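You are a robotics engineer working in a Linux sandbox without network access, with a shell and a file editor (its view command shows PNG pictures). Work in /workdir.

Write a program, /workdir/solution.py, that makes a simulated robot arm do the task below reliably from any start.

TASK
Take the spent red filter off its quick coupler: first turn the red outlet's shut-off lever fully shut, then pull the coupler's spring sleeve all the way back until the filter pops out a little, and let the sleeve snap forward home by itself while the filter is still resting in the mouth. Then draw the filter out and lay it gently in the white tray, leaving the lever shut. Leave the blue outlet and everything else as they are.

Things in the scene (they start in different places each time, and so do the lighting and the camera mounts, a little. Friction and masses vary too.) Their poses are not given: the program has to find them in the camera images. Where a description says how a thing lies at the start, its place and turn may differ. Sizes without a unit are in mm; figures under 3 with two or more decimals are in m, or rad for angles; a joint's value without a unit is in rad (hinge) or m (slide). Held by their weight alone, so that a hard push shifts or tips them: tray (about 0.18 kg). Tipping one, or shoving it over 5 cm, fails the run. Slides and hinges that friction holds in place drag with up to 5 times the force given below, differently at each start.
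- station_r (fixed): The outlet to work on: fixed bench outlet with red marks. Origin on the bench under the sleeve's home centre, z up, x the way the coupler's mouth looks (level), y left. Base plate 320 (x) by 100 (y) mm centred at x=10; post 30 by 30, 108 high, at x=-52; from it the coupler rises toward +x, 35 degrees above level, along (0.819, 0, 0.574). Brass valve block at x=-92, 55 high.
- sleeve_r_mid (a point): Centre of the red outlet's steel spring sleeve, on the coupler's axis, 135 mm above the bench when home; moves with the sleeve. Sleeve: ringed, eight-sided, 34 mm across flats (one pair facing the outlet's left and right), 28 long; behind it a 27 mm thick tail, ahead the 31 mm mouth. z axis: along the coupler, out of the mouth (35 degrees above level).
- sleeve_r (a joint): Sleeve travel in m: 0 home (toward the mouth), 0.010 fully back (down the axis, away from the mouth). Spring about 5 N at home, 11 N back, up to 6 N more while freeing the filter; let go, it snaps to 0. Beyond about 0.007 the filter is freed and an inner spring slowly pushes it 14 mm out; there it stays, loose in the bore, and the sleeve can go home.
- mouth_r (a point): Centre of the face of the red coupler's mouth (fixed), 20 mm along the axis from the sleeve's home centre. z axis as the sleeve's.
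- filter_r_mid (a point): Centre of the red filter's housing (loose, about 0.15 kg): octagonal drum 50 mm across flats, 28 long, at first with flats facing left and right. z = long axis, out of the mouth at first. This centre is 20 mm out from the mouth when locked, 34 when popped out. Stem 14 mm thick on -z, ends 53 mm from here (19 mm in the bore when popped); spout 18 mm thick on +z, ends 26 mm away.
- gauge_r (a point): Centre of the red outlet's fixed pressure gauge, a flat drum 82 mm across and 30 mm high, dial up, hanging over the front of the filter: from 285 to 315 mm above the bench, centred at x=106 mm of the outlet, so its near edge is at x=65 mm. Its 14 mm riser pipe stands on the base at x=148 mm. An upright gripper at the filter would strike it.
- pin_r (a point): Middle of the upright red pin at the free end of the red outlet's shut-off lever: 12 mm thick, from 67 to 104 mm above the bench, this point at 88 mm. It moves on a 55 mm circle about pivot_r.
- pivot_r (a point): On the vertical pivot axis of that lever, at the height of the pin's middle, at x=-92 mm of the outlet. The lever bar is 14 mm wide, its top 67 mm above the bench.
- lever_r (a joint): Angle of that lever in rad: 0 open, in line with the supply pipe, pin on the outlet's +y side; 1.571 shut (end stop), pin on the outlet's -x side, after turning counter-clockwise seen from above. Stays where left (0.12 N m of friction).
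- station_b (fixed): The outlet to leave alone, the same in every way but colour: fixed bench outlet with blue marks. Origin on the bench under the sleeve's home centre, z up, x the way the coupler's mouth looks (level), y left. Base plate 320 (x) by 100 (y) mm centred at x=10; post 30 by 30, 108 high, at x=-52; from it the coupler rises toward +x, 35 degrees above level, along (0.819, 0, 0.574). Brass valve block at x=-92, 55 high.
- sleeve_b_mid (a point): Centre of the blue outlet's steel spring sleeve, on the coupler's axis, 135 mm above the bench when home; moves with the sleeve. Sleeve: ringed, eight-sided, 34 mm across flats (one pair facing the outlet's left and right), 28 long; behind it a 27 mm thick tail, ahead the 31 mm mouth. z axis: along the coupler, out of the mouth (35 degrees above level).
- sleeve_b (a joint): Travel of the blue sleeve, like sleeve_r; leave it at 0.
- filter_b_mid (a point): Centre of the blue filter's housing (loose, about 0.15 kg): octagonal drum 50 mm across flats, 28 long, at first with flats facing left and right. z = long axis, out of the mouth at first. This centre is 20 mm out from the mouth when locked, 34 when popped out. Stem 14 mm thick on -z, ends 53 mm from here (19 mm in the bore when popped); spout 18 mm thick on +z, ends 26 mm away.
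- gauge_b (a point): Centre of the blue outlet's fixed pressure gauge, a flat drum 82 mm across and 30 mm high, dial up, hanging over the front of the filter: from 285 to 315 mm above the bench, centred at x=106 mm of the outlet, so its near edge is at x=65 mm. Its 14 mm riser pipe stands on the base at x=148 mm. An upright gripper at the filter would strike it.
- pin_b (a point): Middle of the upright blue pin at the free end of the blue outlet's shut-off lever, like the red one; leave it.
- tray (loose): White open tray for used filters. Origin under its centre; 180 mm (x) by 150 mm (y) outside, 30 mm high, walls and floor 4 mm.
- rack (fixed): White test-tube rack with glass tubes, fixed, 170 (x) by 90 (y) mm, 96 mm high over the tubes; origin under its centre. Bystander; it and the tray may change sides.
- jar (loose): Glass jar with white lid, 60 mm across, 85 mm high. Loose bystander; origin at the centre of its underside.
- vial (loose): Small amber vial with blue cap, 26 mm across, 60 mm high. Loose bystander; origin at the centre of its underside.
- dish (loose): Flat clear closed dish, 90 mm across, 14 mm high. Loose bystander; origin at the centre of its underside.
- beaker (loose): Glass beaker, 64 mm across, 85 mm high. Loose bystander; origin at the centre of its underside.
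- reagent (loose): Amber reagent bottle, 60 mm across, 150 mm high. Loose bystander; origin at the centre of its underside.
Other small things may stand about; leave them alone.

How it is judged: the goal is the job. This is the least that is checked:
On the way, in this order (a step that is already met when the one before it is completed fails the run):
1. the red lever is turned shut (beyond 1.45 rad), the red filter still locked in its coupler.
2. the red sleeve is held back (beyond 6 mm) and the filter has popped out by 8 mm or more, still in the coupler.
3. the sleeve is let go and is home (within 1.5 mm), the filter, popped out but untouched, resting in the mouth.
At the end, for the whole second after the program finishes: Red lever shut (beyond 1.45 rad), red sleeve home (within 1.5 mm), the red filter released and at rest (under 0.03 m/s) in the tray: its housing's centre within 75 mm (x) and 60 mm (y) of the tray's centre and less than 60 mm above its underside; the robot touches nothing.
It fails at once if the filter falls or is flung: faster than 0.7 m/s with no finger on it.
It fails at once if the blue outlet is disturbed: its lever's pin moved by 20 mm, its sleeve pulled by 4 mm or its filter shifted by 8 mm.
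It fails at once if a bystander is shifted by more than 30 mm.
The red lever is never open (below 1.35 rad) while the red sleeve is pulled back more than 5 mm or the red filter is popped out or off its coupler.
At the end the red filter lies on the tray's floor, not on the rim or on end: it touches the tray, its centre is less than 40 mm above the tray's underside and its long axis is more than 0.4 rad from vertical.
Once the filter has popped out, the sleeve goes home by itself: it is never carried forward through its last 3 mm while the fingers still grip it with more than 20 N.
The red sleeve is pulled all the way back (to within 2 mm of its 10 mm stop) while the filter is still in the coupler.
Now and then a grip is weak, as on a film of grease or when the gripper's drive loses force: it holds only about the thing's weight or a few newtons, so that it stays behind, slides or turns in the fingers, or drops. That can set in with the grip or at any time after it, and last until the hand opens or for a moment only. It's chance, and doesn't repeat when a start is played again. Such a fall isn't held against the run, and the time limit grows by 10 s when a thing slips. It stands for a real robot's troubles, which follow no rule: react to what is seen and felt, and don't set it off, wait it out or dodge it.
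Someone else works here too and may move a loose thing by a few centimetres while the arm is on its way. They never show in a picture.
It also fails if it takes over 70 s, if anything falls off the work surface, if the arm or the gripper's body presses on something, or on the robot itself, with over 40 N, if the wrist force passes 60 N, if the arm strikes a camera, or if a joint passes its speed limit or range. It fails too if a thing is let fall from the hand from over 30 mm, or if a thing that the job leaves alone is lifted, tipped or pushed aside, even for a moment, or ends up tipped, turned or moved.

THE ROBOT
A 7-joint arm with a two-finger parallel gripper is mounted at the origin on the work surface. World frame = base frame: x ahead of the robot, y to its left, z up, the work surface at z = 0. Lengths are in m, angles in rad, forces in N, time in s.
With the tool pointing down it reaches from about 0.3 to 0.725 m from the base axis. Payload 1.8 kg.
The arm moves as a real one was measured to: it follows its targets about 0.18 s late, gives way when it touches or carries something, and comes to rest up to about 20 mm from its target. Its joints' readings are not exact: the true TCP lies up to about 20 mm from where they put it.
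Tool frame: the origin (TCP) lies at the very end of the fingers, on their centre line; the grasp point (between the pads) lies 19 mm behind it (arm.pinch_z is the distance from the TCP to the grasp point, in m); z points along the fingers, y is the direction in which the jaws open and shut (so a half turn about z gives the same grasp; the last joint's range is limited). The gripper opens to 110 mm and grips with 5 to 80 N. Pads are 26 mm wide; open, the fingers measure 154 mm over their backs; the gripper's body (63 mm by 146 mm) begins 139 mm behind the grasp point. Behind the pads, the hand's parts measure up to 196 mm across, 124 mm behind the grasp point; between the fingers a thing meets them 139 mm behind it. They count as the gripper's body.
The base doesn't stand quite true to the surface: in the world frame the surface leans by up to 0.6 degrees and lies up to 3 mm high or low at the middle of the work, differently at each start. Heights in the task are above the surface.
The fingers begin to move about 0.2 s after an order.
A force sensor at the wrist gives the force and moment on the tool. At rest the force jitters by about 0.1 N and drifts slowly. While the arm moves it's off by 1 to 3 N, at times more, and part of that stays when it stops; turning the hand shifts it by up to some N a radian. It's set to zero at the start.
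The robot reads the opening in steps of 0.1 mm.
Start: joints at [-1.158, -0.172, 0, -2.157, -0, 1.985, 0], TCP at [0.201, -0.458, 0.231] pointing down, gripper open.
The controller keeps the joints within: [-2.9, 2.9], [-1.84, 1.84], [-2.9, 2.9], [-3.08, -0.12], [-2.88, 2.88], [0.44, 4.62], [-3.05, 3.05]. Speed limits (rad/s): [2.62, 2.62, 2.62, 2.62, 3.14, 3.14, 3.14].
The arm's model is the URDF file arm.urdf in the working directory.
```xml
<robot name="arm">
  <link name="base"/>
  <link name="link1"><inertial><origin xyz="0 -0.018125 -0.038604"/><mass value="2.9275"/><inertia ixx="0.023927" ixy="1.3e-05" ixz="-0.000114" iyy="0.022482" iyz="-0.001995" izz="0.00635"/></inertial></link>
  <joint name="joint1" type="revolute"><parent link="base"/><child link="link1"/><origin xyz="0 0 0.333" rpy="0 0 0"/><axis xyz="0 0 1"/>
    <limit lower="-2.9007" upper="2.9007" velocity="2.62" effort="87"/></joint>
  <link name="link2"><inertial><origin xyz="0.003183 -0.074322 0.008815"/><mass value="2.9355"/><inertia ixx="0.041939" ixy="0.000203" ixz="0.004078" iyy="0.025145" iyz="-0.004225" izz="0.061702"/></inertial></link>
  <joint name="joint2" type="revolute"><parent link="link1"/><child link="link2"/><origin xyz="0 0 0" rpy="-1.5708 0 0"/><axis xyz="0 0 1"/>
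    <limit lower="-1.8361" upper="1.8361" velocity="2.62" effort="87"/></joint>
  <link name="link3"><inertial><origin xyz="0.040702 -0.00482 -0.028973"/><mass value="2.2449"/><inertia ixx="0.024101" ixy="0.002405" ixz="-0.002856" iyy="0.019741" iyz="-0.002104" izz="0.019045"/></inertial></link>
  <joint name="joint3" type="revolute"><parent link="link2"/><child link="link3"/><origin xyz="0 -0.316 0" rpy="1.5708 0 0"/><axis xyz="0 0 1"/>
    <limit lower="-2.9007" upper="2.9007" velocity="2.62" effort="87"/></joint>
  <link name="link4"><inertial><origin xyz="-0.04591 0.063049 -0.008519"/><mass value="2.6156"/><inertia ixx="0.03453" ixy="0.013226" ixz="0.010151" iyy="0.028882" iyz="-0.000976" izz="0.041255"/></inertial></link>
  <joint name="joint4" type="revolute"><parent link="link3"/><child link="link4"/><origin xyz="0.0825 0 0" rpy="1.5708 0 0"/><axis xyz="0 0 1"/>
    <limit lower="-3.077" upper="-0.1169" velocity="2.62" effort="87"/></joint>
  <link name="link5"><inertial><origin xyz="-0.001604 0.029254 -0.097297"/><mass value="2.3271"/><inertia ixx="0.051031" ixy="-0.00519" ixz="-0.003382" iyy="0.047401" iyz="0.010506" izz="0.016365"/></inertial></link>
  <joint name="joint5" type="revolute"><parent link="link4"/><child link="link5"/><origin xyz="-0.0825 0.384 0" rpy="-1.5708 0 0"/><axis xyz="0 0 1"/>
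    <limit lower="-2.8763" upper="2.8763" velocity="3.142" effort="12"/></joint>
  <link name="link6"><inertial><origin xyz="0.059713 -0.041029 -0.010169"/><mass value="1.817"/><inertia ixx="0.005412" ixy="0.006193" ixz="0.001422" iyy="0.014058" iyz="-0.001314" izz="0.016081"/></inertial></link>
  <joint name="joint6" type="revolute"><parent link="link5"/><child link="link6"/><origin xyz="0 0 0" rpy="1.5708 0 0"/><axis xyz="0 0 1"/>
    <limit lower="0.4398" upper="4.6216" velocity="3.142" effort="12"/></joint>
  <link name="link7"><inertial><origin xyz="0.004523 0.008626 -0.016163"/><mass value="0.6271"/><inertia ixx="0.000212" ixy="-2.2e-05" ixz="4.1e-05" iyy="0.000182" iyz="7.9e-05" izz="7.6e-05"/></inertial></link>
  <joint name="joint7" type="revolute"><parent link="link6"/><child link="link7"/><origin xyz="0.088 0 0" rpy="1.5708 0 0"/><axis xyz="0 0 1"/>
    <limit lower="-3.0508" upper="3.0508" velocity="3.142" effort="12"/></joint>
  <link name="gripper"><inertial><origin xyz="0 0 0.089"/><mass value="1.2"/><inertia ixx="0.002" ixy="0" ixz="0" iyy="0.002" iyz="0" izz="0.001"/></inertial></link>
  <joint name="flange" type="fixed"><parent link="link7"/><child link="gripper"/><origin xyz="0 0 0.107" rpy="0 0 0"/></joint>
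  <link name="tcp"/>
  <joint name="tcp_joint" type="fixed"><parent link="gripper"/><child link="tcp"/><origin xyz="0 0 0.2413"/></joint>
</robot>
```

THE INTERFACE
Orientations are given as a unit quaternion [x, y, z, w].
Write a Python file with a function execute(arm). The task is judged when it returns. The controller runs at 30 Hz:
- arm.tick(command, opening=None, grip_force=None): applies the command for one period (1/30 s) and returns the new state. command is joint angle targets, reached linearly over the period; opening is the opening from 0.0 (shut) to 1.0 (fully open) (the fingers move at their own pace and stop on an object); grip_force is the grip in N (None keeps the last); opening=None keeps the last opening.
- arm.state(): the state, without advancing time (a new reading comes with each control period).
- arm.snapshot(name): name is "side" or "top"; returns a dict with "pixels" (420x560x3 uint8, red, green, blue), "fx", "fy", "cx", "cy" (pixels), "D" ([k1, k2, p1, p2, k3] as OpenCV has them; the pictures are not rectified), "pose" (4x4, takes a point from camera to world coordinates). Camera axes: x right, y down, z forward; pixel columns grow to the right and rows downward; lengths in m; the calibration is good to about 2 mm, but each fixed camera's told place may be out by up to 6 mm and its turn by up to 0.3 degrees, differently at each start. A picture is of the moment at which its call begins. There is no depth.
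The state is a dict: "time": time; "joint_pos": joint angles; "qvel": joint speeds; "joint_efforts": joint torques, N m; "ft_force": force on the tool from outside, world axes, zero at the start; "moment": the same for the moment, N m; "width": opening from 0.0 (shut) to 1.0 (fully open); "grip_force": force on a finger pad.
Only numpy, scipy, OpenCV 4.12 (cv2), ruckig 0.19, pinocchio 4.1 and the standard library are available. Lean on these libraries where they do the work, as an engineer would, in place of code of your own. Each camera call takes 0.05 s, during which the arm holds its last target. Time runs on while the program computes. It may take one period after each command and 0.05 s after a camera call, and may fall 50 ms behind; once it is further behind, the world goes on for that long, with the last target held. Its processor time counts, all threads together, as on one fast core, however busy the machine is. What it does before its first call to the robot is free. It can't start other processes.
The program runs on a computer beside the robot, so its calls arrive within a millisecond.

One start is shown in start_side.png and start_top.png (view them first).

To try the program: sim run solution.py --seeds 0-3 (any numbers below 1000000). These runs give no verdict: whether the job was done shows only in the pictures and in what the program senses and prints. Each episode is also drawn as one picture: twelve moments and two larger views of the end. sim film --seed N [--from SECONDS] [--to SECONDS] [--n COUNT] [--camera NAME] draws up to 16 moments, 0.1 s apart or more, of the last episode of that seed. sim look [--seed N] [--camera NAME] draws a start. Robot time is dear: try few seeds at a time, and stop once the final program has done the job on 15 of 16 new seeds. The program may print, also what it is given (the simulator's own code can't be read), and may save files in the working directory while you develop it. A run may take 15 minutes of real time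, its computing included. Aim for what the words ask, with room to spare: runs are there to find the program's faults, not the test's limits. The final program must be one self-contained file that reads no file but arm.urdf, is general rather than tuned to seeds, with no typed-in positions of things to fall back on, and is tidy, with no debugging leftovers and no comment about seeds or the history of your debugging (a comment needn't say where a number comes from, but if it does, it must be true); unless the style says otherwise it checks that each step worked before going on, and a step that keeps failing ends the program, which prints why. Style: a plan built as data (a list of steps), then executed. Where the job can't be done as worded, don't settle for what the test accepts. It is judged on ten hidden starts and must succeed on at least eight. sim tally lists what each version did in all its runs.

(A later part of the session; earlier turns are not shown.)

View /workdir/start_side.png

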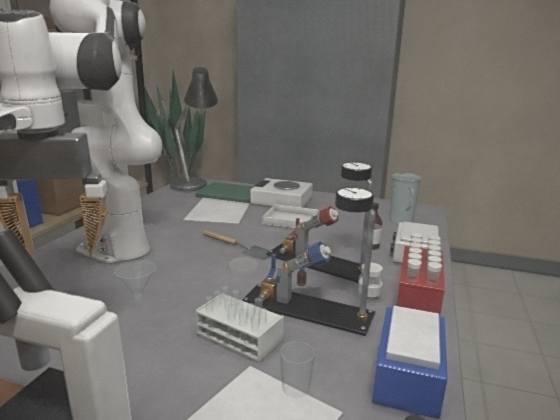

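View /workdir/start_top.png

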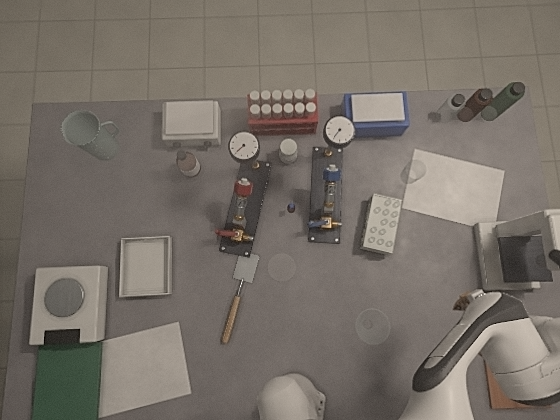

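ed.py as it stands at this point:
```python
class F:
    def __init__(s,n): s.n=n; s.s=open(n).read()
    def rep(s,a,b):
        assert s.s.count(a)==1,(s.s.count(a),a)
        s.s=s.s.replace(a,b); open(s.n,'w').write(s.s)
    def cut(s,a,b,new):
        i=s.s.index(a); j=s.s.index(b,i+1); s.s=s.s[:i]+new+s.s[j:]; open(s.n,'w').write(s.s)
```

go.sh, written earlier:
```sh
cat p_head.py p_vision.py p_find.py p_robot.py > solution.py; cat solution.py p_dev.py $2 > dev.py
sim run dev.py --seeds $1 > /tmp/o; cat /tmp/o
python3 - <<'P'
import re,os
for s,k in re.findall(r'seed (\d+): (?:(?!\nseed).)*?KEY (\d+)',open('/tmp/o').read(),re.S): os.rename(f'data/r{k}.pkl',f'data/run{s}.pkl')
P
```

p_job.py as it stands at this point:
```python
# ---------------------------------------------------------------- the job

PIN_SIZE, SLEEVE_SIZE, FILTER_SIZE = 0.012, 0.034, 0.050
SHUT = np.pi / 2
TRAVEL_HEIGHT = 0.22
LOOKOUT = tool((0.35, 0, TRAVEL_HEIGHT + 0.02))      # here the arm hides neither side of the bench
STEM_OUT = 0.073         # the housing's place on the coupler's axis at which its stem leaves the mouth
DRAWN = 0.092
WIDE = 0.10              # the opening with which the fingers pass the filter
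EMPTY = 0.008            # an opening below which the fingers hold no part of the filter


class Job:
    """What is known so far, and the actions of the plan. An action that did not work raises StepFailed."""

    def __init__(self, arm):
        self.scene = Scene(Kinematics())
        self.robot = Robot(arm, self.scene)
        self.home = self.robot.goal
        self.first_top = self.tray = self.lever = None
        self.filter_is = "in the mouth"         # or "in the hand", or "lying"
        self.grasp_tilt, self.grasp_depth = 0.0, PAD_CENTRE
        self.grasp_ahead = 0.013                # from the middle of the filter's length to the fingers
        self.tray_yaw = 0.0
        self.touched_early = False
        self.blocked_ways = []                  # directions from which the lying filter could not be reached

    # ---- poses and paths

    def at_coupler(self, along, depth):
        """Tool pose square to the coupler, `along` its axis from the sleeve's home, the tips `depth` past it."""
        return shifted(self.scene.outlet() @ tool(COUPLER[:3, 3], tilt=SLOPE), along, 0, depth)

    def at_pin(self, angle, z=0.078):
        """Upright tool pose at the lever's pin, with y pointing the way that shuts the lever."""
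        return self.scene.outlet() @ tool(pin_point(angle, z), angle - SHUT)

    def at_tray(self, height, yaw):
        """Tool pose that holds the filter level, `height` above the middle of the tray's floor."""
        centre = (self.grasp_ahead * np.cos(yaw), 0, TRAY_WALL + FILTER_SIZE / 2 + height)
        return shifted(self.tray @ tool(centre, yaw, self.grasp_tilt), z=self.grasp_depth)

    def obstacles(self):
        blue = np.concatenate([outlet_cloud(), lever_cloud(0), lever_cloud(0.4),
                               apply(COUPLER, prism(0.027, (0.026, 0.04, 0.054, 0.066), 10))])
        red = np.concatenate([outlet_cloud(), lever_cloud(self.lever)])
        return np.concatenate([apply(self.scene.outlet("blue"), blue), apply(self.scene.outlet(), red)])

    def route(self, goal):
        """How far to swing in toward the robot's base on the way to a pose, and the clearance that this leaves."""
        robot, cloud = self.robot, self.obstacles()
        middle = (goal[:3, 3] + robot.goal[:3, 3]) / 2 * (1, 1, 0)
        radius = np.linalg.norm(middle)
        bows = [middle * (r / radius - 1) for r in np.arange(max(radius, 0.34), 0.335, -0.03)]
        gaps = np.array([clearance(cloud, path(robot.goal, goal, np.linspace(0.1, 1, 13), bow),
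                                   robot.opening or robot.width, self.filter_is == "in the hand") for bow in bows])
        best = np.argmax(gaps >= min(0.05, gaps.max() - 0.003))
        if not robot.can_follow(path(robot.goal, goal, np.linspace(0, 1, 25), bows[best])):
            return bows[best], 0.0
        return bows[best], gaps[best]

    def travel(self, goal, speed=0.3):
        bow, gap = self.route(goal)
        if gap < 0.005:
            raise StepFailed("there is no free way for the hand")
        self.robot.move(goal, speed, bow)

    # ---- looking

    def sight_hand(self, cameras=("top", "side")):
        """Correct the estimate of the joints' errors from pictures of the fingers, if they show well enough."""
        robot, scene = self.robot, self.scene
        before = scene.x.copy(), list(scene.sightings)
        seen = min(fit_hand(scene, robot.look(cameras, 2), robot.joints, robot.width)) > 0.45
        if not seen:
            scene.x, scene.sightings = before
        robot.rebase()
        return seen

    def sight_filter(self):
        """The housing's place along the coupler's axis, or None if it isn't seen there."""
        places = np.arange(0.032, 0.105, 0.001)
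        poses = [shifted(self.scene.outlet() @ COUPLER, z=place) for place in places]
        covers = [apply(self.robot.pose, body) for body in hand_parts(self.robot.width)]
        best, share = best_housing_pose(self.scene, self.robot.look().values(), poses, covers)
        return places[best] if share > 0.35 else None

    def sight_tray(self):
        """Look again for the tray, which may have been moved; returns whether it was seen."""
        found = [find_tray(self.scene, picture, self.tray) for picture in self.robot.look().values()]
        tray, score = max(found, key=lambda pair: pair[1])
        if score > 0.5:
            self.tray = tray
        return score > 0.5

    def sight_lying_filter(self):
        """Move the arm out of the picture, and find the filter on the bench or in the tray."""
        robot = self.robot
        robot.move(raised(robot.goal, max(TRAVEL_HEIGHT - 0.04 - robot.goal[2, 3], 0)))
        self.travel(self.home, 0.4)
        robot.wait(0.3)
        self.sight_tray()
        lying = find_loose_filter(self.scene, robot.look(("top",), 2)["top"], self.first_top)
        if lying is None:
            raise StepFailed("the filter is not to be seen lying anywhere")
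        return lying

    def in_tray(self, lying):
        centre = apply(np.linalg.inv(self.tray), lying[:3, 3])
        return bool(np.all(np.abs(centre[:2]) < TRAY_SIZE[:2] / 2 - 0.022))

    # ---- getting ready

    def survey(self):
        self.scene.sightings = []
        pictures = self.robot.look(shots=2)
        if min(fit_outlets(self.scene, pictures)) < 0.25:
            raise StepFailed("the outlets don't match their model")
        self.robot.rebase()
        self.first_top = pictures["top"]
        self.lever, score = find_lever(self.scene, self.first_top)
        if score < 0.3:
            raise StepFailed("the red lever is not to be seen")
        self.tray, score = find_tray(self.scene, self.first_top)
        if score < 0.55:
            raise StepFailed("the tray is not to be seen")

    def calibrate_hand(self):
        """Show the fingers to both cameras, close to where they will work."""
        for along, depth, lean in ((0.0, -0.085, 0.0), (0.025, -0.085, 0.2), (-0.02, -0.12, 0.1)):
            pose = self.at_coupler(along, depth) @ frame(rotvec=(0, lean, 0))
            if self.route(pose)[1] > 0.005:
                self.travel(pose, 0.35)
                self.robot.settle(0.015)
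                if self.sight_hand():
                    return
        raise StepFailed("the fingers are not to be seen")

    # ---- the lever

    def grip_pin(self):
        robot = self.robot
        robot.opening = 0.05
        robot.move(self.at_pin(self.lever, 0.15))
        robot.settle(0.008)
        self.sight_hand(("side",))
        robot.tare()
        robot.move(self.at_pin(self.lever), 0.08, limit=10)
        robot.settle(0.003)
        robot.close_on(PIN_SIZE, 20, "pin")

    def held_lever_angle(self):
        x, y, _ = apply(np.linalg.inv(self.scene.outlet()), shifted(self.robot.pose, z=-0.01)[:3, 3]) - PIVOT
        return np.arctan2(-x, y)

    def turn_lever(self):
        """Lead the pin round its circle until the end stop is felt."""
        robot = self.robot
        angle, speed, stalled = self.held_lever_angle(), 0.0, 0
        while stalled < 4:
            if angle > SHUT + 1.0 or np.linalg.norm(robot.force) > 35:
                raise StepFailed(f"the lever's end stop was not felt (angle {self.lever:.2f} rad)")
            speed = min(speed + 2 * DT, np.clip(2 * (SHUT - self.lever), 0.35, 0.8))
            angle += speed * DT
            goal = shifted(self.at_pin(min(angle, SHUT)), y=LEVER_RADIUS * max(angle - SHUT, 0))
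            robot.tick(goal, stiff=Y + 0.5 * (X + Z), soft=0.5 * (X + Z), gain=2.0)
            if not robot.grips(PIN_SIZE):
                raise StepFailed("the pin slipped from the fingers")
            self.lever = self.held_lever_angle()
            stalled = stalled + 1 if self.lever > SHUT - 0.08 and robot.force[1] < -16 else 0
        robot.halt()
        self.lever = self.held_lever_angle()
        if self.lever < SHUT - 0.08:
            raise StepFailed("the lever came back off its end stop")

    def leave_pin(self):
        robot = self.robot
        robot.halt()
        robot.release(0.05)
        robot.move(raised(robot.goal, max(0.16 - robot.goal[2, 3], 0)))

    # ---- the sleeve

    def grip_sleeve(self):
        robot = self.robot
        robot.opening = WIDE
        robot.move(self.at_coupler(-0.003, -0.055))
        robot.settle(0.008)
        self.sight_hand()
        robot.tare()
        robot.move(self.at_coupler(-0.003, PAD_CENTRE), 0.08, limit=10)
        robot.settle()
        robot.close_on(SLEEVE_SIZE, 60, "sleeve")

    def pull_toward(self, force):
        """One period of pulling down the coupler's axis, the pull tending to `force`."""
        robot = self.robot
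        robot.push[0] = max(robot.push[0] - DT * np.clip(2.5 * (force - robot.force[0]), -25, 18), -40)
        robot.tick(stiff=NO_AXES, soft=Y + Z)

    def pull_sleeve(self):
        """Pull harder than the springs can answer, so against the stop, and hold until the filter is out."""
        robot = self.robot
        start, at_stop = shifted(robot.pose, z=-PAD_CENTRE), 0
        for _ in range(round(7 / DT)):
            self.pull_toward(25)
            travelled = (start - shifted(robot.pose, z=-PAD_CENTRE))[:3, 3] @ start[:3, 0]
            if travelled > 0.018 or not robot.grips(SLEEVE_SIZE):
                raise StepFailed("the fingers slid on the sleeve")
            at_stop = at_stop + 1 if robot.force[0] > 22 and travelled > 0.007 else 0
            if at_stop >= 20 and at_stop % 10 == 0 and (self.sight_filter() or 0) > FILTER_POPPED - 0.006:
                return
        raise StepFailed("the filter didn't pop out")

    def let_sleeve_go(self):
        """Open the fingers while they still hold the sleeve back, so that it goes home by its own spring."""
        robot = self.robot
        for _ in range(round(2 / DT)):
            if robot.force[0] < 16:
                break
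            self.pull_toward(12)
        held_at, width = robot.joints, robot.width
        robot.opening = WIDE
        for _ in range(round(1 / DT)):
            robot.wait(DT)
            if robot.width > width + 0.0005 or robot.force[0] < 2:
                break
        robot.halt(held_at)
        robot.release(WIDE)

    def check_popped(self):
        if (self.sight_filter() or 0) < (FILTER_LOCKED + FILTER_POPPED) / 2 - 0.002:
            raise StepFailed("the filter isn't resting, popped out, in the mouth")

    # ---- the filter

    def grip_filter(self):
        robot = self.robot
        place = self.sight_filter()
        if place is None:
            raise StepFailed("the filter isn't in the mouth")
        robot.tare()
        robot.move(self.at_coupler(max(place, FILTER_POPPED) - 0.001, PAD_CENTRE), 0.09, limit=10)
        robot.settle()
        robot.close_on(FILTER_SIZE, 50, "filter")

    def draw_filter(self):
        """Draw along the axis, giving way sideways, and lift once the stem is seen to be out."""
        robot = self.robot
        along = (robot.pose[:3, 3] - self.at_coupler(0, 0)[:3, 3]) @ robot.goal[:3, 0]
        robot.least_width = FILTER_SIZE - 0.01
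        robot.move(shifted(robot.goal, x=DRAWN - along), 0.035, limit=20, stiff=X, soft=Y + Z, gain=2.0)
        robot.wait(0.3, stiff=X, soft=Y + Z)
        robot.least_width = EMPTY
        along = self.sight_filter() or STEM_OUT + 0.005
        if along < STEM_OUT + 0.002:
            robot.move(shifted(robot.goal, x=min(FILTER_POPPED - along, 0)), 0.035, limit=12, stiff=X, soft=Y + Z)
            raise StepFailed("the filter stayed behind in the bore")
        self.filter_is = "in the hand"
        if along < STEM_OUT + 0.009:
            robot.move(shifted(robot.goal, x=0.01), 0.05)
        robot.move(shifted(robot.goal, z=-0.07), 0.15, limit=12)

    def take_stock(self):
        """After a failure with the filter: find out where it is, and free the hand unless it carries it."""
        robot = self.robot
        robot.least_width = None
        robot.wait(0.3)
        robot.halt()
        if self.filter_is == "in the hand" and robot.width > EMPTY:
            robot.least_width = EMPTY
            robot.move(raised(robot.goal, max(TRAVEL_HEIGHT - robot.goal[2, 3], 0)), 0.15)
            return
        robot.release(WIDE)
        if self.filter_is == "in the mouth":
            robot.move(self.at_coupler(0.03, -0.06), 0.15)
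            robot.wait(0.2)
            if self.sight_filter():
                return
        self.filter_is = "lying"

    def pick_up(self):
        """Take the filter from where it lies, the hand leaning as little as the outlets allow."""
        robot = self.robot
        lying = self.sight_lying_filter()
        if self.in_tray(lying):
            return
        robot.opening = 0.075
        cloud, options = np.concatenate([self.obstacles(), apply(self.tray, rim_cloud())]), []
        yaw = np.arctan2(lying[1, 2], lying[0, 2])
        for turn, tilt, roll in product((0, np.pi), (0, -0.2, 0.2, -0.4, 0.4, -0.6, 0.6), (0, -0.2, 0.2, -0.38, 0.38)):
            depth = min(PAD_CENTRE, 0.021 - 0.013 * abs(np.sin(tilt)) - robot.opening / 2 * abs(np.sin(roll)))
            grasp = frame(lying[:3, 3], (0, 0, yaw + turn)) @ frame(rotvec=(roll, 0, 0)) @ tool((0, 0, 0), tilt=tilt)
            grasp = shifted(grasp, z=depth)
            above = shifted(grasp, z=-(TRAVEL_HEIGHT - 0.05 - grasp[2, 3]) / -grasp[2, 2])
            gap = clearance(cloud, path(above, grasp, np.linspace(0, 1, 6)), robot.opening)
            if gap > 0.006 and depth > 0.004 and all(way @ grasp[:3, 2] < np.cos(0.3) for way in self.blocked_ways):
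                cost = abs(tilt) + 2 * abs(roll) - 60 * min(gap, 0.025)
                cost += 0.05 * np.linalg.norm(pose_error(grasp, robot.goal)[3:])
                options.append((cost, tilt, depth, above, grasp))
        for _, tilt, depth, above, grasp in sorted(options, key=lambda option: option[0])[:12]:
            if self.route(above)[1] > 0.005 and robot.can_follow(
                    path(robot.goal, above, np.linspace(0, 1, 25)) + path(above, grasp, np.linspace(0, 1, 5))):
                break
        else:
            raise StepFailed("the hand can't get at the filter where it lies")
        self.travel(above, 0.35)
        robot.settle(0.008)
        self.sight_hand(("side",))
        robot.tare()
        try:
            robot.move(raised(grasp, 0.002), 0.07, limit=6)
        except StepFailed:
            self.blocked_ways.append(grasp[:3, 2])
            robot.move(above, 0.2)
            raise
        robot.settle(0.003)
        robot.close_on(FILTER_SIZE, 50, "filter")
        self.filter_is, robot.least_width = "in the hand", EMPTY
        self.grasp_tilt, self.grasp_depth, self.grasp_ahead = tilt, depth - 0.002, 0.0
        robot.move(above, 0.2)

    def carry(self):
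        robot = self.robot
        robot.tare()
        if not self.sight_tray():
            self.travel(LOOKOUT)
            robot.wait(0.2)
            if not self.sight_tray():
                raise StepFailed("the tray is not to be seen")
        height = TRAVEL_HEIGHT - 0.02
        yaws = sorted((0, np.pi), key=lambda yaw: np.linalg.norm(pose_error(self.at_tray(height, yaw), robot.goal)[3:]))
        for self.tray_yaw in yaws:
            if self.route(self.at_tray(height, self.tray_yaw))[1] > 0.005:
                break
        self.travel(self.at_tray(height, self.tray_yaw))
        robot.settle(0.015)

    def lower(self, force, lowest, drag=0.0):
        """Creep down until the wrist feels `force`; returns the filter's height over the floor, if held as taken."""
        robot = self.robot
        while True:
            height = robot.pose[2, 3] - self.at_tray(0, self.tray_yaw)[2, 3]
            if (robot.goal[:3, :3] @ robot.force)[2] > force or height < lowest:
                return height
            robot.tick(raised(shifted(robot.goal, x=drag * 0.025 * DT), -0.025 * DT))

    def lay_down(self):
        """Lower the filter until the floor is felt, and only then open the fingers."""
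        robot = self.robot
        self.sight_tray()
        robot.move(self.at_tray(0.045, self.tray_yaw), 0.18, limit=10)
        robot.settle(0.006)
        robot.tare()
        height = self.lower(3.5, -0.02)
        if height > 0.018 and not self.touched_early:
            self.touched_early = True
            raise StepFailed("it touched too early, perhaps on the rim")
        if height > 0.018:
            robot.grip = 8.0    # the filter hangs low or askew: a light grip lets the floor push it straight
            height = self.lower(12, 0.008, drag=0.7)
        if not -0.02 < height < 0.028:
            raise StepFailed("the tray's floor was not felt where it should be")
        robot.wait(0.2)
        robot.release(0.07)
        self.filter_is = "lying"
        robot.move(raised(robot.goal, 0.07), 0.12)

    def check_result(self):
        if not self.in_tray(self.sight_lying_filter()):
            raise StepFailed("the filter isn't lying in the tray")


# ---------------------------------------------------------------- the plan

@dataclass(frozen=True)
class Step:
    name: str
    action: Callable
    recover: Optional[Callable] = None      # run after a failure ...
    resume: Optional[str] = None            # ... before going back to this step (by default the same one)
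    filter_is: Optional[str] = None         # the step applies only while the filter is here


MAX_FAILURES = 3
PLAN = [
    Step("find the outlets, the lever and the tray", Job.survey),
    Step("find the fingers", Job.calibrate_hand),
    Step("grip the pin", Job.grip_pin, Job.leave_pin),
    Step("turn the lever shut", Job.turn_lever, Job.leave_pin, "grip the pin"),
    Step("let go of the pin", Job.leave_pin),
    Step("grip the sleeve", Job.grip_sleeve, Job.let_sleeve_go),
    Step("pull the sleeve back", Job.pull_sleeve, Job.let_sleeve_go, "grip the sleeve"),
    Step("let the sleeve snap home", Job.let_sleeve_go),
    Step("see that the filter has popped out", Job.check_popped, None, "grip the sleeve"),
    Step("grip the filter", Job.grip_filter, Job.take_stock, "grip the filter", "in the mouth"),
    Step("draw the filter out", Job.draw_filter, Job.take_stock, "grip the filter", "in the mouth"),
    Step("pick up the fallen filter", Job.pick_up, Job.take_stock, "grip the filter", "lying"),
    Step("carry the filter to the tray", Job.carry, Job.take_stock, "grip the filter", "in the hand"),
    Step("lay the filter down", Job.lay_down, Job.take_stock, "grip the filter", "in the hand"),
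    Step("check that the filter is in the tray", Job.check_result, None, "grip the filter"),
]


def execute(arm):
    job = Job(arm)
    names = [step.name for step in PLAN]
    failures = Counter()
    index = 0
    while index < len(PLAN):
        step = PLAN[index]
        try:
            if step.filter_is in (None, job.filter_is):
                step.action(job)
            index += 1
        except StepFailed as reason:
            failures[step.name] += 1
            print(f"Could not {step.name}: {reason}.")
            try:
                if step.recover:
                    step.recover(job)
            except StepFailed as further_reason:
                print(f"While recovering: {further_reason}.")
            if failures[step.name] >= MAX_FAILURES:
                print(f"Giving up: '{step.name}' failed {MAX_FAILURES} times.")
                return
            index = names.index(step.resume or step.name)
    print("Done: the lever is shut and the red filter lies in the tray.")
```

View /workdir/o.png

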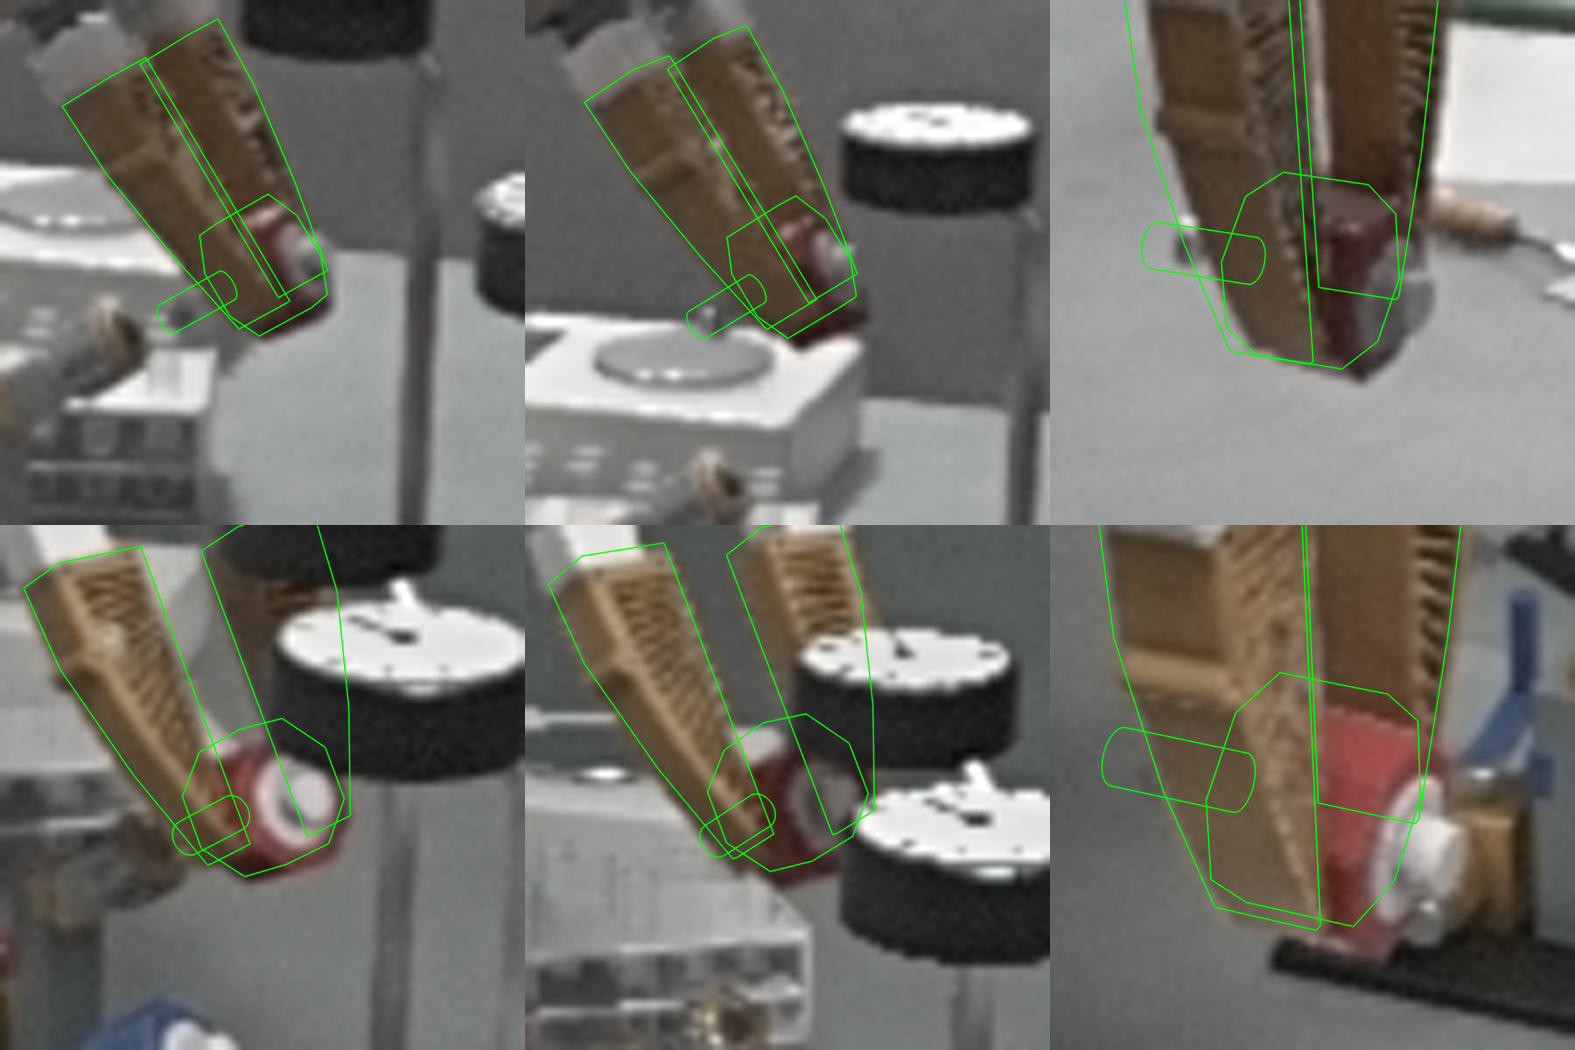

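```bash
cd /workdir; python3 - <<'E'
from ed import F
f=F('p_job.py')
f.rep("- 0.001, PAD_CENTRE)","- 0.001, PAD_CENTRE + 0.003)")
f.rep("self.grasp_tilt, self.grasp_depth = 0.0, PAD_CENTRE\n","self.grasp_tilt, self.grasp_depth = 0.0, PAD_CENTRE - 0.003     # the filter droops in the bore\n")
f.s=f.s.replace("height > 0.018","height > 0.013")
f.rep("height < 0.028","height < 0.024")
f.rep("self.lower(12, 0.008,","self.lower(12, 0.004,")
f.rep("tilt, depth - 0.002, 0.0","tilt, depth - 0.004, 0.0")
E
cat > inj.py <<'E'


_A0=_Arm
class _Arm(_A0):
    def __init__(s,a):
        s.a=a; s.state=a.state; s.t0=None; s.n=0
    def tick(s,q,o,g):
        t=s.a.state()['time']; step,delay,dur,kind=INJ
        if _cur[0]==step:
            s.n+=1
            if s.t0 is None and s.n>delay*30: s.t0=t; print('INJECT',t)
        on=s.t0 is not None and t<s.t0+dur
        w=None
        if on and kind=='open': o=.5
        if on and kind=='weak' and o==0: g=5
        st=s.a.tick(q,o,g)
        return st
E
F='grep -v -e route -e drawn -e KEY -e leave_pin -e survey -e calib -e _pin -e turn_l'
(cat inj.py; echo "INJ=('carry',1.3,.35,'open')") > i.py; bash go.sh 16 i.py | $F
(cat inj.py; echo "INJ=('draw_filter',1.6,.35,'open')") > i.py; bash go.sh 17 i.py | $F
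(cat inj.py; echo "INJ=('pull_sleeve',.5,3,'weak')") > i.py; bash go.sh 18 i.py | $F
(cat inj.py; echo "INJ=('draw_filter',0,.9,'open')") > i.py; bash go.sh 19 i.py | $F
```

```text
seed 16: ran (64.41 s, 2.27 s of it while the program computed)
  peaks (forces smoothed over 0.04 s; joint_speed as a share of its limit): {'wrist_N': 24.59, 'joint_speed': 0.64}; upsets: ['tray was moved 20 mm at 53.1 s']
  printed:
          tray [ 566.2  -389.96] -0.22 score 0.79
          hand [1. 1.] [-4.82 -7.08 -9.5 ]
          hand [0.96] [-6.24  4.2   1.45]
          hand [0.98 1.  ] [0.36 0.27 0.47]
     18.9 grip_sleeve     tcp [  9.44  -1.63 119.28] F [-0.11  0.59  0.88] w 31.3 lever 1.59
          seat 51 t 21.1
     21.2 pull_sleeve     tcp [  0.34  -1.82 112.45] F [24.65 -0.82 -0.99] w 31.3 lever 1.59
     22.8 let_sleeve_go   tcp [ -2.3    0.72 110.96] F [-0.09 -0.11  0.11] w 100.0 lever 1.59
          seat 48 t 22.8
          seat 48 t 22.8
     25.6 grip_filter     tcp [ 54.77  -1.   149.08] F [-0.12  0.42 -0.78] w 47.5 lever 1.59
          seat 88 t 27.4
     28.3 draw_filter     tcp [ 59.76   1.85 224.34] F [-0.24 -1.03 -0.35] w 47.5 lever 1.59
          tray [ 568.59 -388.44] -0.22 score 0.71
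          tray [ 568.15 -390.4 ] -0.22 score 0.83
    INJECT 29.85
     30.6 carry           tcp [-101.59 -367.02  274.04] F [-1.48  2.3  -1.15] w 4.1 lever 1.59
    Could not carry the filter to the tray: it slipped from the fingers.
     31.8 take_stock      tcp [ -31.7  -427.23  261.49] F [ 0.01  0.35 -0.74] w 97.6 lever 1.59
          tray [ 568.59 -388.44] -0.22 score 0.71
          tray [ 568.15 -390.39] -0.22 score 0.82
          lying: in tray frame [-198.85  234.6    25.  ] [ 0.96 -0.28] outlet frame [ -56.27 -277.08   25.  ]
          hand [0.98] [ 1.9   1.92 -0.18]
     40.5 pick_up         tcp [ -55.51 -279.16    8.38] F [ 0.11 -0.17  0.03] w 48.4 lever 1.59
    Could not pick up the fallen filter: the grip on the filter is weak.
     41.5 take_stock      tcp [ -55.51 -279.15    8.37] F [-0.02  0.07 -0.08] w 96.7 lever 1.59
          tray [ 567.08 -386.05] -0.22 score 0.74
          tray [ 568.59 -388.44] -0.22 score 0.79
          lying: in tray frame [-200.42  232.74   24.99] [ 0.95 -0.32] outlet frame [ -57.35 -279.01   24.99]
          hand [0.97] [ 0.92 -0.11  0.07]
     52.0 pick_up         tcp [ -57.4  -280.14  164.63] F [-0.35 -0.33 -0.32] w 46.8 lever 1.59
          tray [ 567.52 -384.1 ] -0.22 score 0.75
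          tray [ 569.03 -386.49] -0.22 score 0.78
     54.3 carry           tcp [ 117.47 -542.    211.47] F [-0.02  0.04  1.71] w 46.8 lever 1.59
          tray [ 587.03 -388.48] -0.22 score 0.47
          tray [ 588.55 -390.87] -0.22 score 0.75
          touch height -1.8
     60.3 lay_down        tcp [ 133.82 -538.42   76.22] F [ 0.   -0.21 -2.05] w 70.0 lever 1.59
          tray [ 587.03 -388.48] -0.22 score 0.79
          tray [ 588.55 -390.86] -0.22 score 0.82
          lying: in tray frame [ 2.15 -0.64 24.99] [0.98 0.18] outlet frame [ 133.04 -538.05   24.99]
     63.0 check_result    tcp [-261.96 -628.87  227.81] F [-0.06  0.21 -1.55] w 70.0 lever 1.59
    Done: the lever is shut and the red filter lies in the tray.
1 run
seed 17: ran (39.61 s, 1.84 s of it while the program computed)
  peaks (forces smoothed over 0.04 s; joint_speed as a share of its limit): {'wrist_N': 24.72, 'joint_speed': 0.73}
  printed:
          tray [496.04 384.17] -0.20 score 0.94
          hand [0.87 0.99] [-6.   -4.24 -6.95]
          hand [0.95] [-2.54  0.14 -1.04]
          hand [0.9  0.99] [0.01 0.4  0.16]
     18.6 grip_sleeve     tcp [  8.44  -1.27 117.67] F [-0.78  1.34 -2.25] w 31.3 lever 1.62
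          seat 50 t 20.9
     21.0 pull_sleeve     tcp [ -0.86  -1.15 110.96] F [24.79 -0.75 -0.98] w 31.3 lever 1.62
     22.6 let_sleeve_go   tcp [ -2.98   2.09 109.84] F [ 0.05  0.21 -0.15] w 100.0 lever 1.62
          seat 47 t 22.6
          seat 47 t 22.6
     25.4 grip_filter     tcp [ 55.06  -1.18 149.39] F [-0.36 -0.64 -0.33] w 47.5 lever 1.62
    INJECT 27.0167
          seat 84 t 27.2
     27.8 draw_filter     tcp [ 83.65   1.73 185.11] F [0.16 0.31 0.6 ] w 4.1 lever 1.62
    Could not draw the filter out: it slipped from the fingers.
     28.9 take_stock      tcp [ 65.78   2.85 217.84] F [ 0.07 -0.39  0.07] w 97.6 lever 1.62
          tray [500.35 385.35] -0.20 score 0.95
          tray [501.53 381.04] -0.20 score 0.33
          lying: in tray frame [ 137.2  -182.2    32.98] [0.97 0.23] outlet frame [85.15  6.08 32.98]
     32.3 pick_up         tcp [-106.84 -729.01  219.76] F [-0.21 -0.32 -0.58] w 100.0 lever 1.62
    Could not pick up the fallen filter: the hand can't get at the filter where it lies.
     33.3 take_stock      tcp [-106.64 -729.21  220.85] F [-0.43 -0.3  -0.16] w 99.3 lever 1.62
          tray [500.35 385.34] -0.20 score 0.95
          tray [499.67 381.4 ] -0.17 score 0.35
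          lying: in tray frame [ 137.2  -182.19   32.98] [0.97 0.23] outlet frame [85.15  6.08 32.98]
     34.8 pick_up         tcp [-108.5  -720.87  232.47] F [-0.49 -0.37 -0.41] w 100.0 lever 1.62
    Could not pick up the fallen filter: the hand can't get at the filter where it lies.
     35.8 take_stock      tcp [-109.8  -719.36  231.52] F [-0.25 -0.35 -0.28] w 99.3 lever 1.62
          tray [500.35 385.33] -0.20 score 0.95
          tray [501.53 381.02] -0.20 score 0.35
          lying: in tray frame [ 137.2  -182.18   32.98] [0.97 0.23] outlet frame [85.15  6.08 32.98]
     37.3 pick_up         tcp [-109.8  -719.36  231.53] F [-0.46 -0.25 -0.3 ] w 100.0 lever 1.62
    Could not pick up the fallen filter: the hand can't get at the filter where it lies.
     38.3 take_stock      tcp [-109.81 -719.36  231.51] F [-0.4  -0.19 -0.39] w 99.3 lever 1.62
    Giving up: 'pick up the fallen filter' failed 3 times.
1 run
seed 18: ran (49.23 s, 1.57 s of it while the program computed)
  peaks (forces smoothed over 0.04 s; joint_speed as a share of its limit): {'wrist_N': 24.64, 'joint_speed': 0.59}; upsets: ['tray was moved 35 mm at 38.7 s']
  printed:
          tray [ 430.97 -416.99] -0.20 score 0.80
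          hand [1.   0.99] [-5.51 -1.31 -8.46]
          hand [0.94] [-0.2   0.86  0.01]
          hand [0.95 0.99] [ 0.21 -0.46  0.07]
     19.0 grip_sleeve     tcp [  9.61  -0.61 119.3 ] F [-0.08  0.22  0.57] w 31.4 lever 1.63
    INJECT 19.5
     20.0 pull_sleeve     tcp [ -5.31  -0.91 106.93] F [ 9.09 -1.35 -1.47] w 32.9 lever 1.63
    Could not pull the sleeve back: the fingers slid on the sleeve.
     21.0 let_sleeve_go   tcp [ -9.51  -2.6  106.3 ] F [-0.07 -0.    0.07] w 100.0 lever 1.63
          hand [0.97 0.99] [ 0.12 -0.22 -0.03]
     26.0 grip_sleeve     tcp [  9.22  -0.69 119.03] F [-0.3   0.23  0.42] w 31.4 lever 1.63
          seat 53 t 28.2
     28.3 pull_sleeve     tcp [ -0.02  -0.91 112.07] F [24.63  0.37 -0.35] w 31.4 lever 1.63
     29.9 let_sleeve_go   tcp [ -3.83  -2.46 111.79] F [-0.21 -0.03 -0.15] w 100.0 lever 1.63
          seat 48 t 29.9
          seat 53 t 29.9
     32.6 grip_filter     tcp [ 55.08  -0.27 148.9 ] F [-0.19  0.05 -0.56] w 47.5 lever 1.63
          seat None t 34.4
     35.9 draw_filter     tcp [ 68.51   2.21 230.04] F [-0.56 -0.04  0.48] w 46.7 lever 1.63
          tray [ 434.52 -419.72] -0.20 score 0.85
          tray [ 434.01 -421.76] -0.22 score 0.76
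     39.6 carry           tcp [ -87.81 -547.87  208.62] F [-0.29 -0.41  0.11] w 46.7 lever 1.63
          tray [ 463.21 -401.56] -0.22 score 0.54
          tray [ 464.72 -403.95] -0.22 score 0.72
          touch height 1.9
     45.2 lay_down        tcp [ -60.55 -526.63   79.42] F [ 0.47  0.22 -2.41] w 70.0 lever 1.63
          tray [ 465.12 -401.98] -0.20 score 0.89
          tray [ 466.69 -404.33] -0.20 score 0.76
          lying: in tray frame [10.86  3.09 25.01] [ 1. -0.] outlet frame [ -64.64 -519.04   25.01]
     47.9 check_result    tcp [-341.8  -586.32  235.55] F [-0.42 -0.17 -1.3 ] w 70.0 lever 1.63
    Done: the lever is shut and the red filter lies in the tray.
1 run
seed 19: ran (50.48 s, 1.58 s of it while the program computed)
  peaks (forces smoothed over 0.04 s; joint_speed as a share of its limit): {'wrist_N': 24.41, 'joint_speed': 0.72}
  printed:
          tray [418.41 406.78] -0.15 score 0.88
          hand [0.91 1.  ] [-2.94 -5.88 -7.12]
          hand [0.96] [-5.46  0.58 -1.  ]
          hand [1. 1.] [-0.12  0.62  0.29]
     18.6 grip_sleeve     tcp [  8.46  -1.65 117.61] F [-0.76  1.35 -1.78] w 31.3 lever 1.62
          seat 51 t 20.9
     21.0 pull_sleeve     tcp [ -0.81  -1.44 110.94] F [24.6  -0.6  -0.96] w 31.3 lever 1.62
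     22.6 let_sleeve_go   tcp [ -3.54   1.57 109.46] F [0.12 0.06 0.06] w 100.0 lever 1.62
          seat 49 t 22.6
          seat 49 t 22.6
     25.5 grip_filter     tcp [ 55.14  -1.8  149.61] F [ 0.    1.15 -0.89] w 47.5 lever 1.62
    INJECT 25.4667
     26.7 draw_filter     tcp [ 80.32  -2.43 168.14] F [ 0.23  1.65 -0.56] w 29.3 lever 1.62
    Could not draw the filter out: it slipped from the fingers.
          seat 53 t 29.0
     29.1 take_stock      tcp [-12.86   0.04 206.47] F [ 0.5   0.45 -0.17] w 100.0 lever 1.62
          seat 53 t 29.0
     32.0 grip_filter     tcp [ 55.97  -1.11 147.42] F [-0.63  1.79 -1.73] w 48.0 lever 1.62
          seat 87 t 33.8
     34.7 draw_filter     tcp [ 57.68   4.92 224.12] F [-1.31 -0.42  0.23] w 48.0 lever 1.62
          tray [446.34 403.98] -0.17 score 0.28
          tray [422.38 406.29] -0.12 score 0.46
          tray [418.7  408.75] -0.15 score 0.85
          tray [424.93 397.53] -0.17 score 0.28
     39.3 carry           tcp [-121.6   181.22  211.44] F [0.37 0.69 0.3 ] w 48.0 lever 1.62
          tray [418.4  406.76] -0.15 score 0.81
          tray [421.06 400.11] -0.20 score 0.35
          touch height -0.9
     45.1 lay_down        tcp [-124.2   175.06   76.45] F [-0.   -0.02 -2.7 ] w 70.0 lever 1.62
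          tray [418.4  406.75] -0.15 score 0.87
          tray [421.66 402.13] -0.17 score 0.44
          lying: in tray frame [17.61  0.7  24.97] [1.   0.07] outlet frame [-121.5   173.11   24.97]
     49.1 check_result    tcp [ -84.05 -726.81  227.17] F [-0.14 -0.33 -1.69] w 70.0 lever 1.62
    Done: the lever is shut and the red filter lies in the tray.
1 run
```

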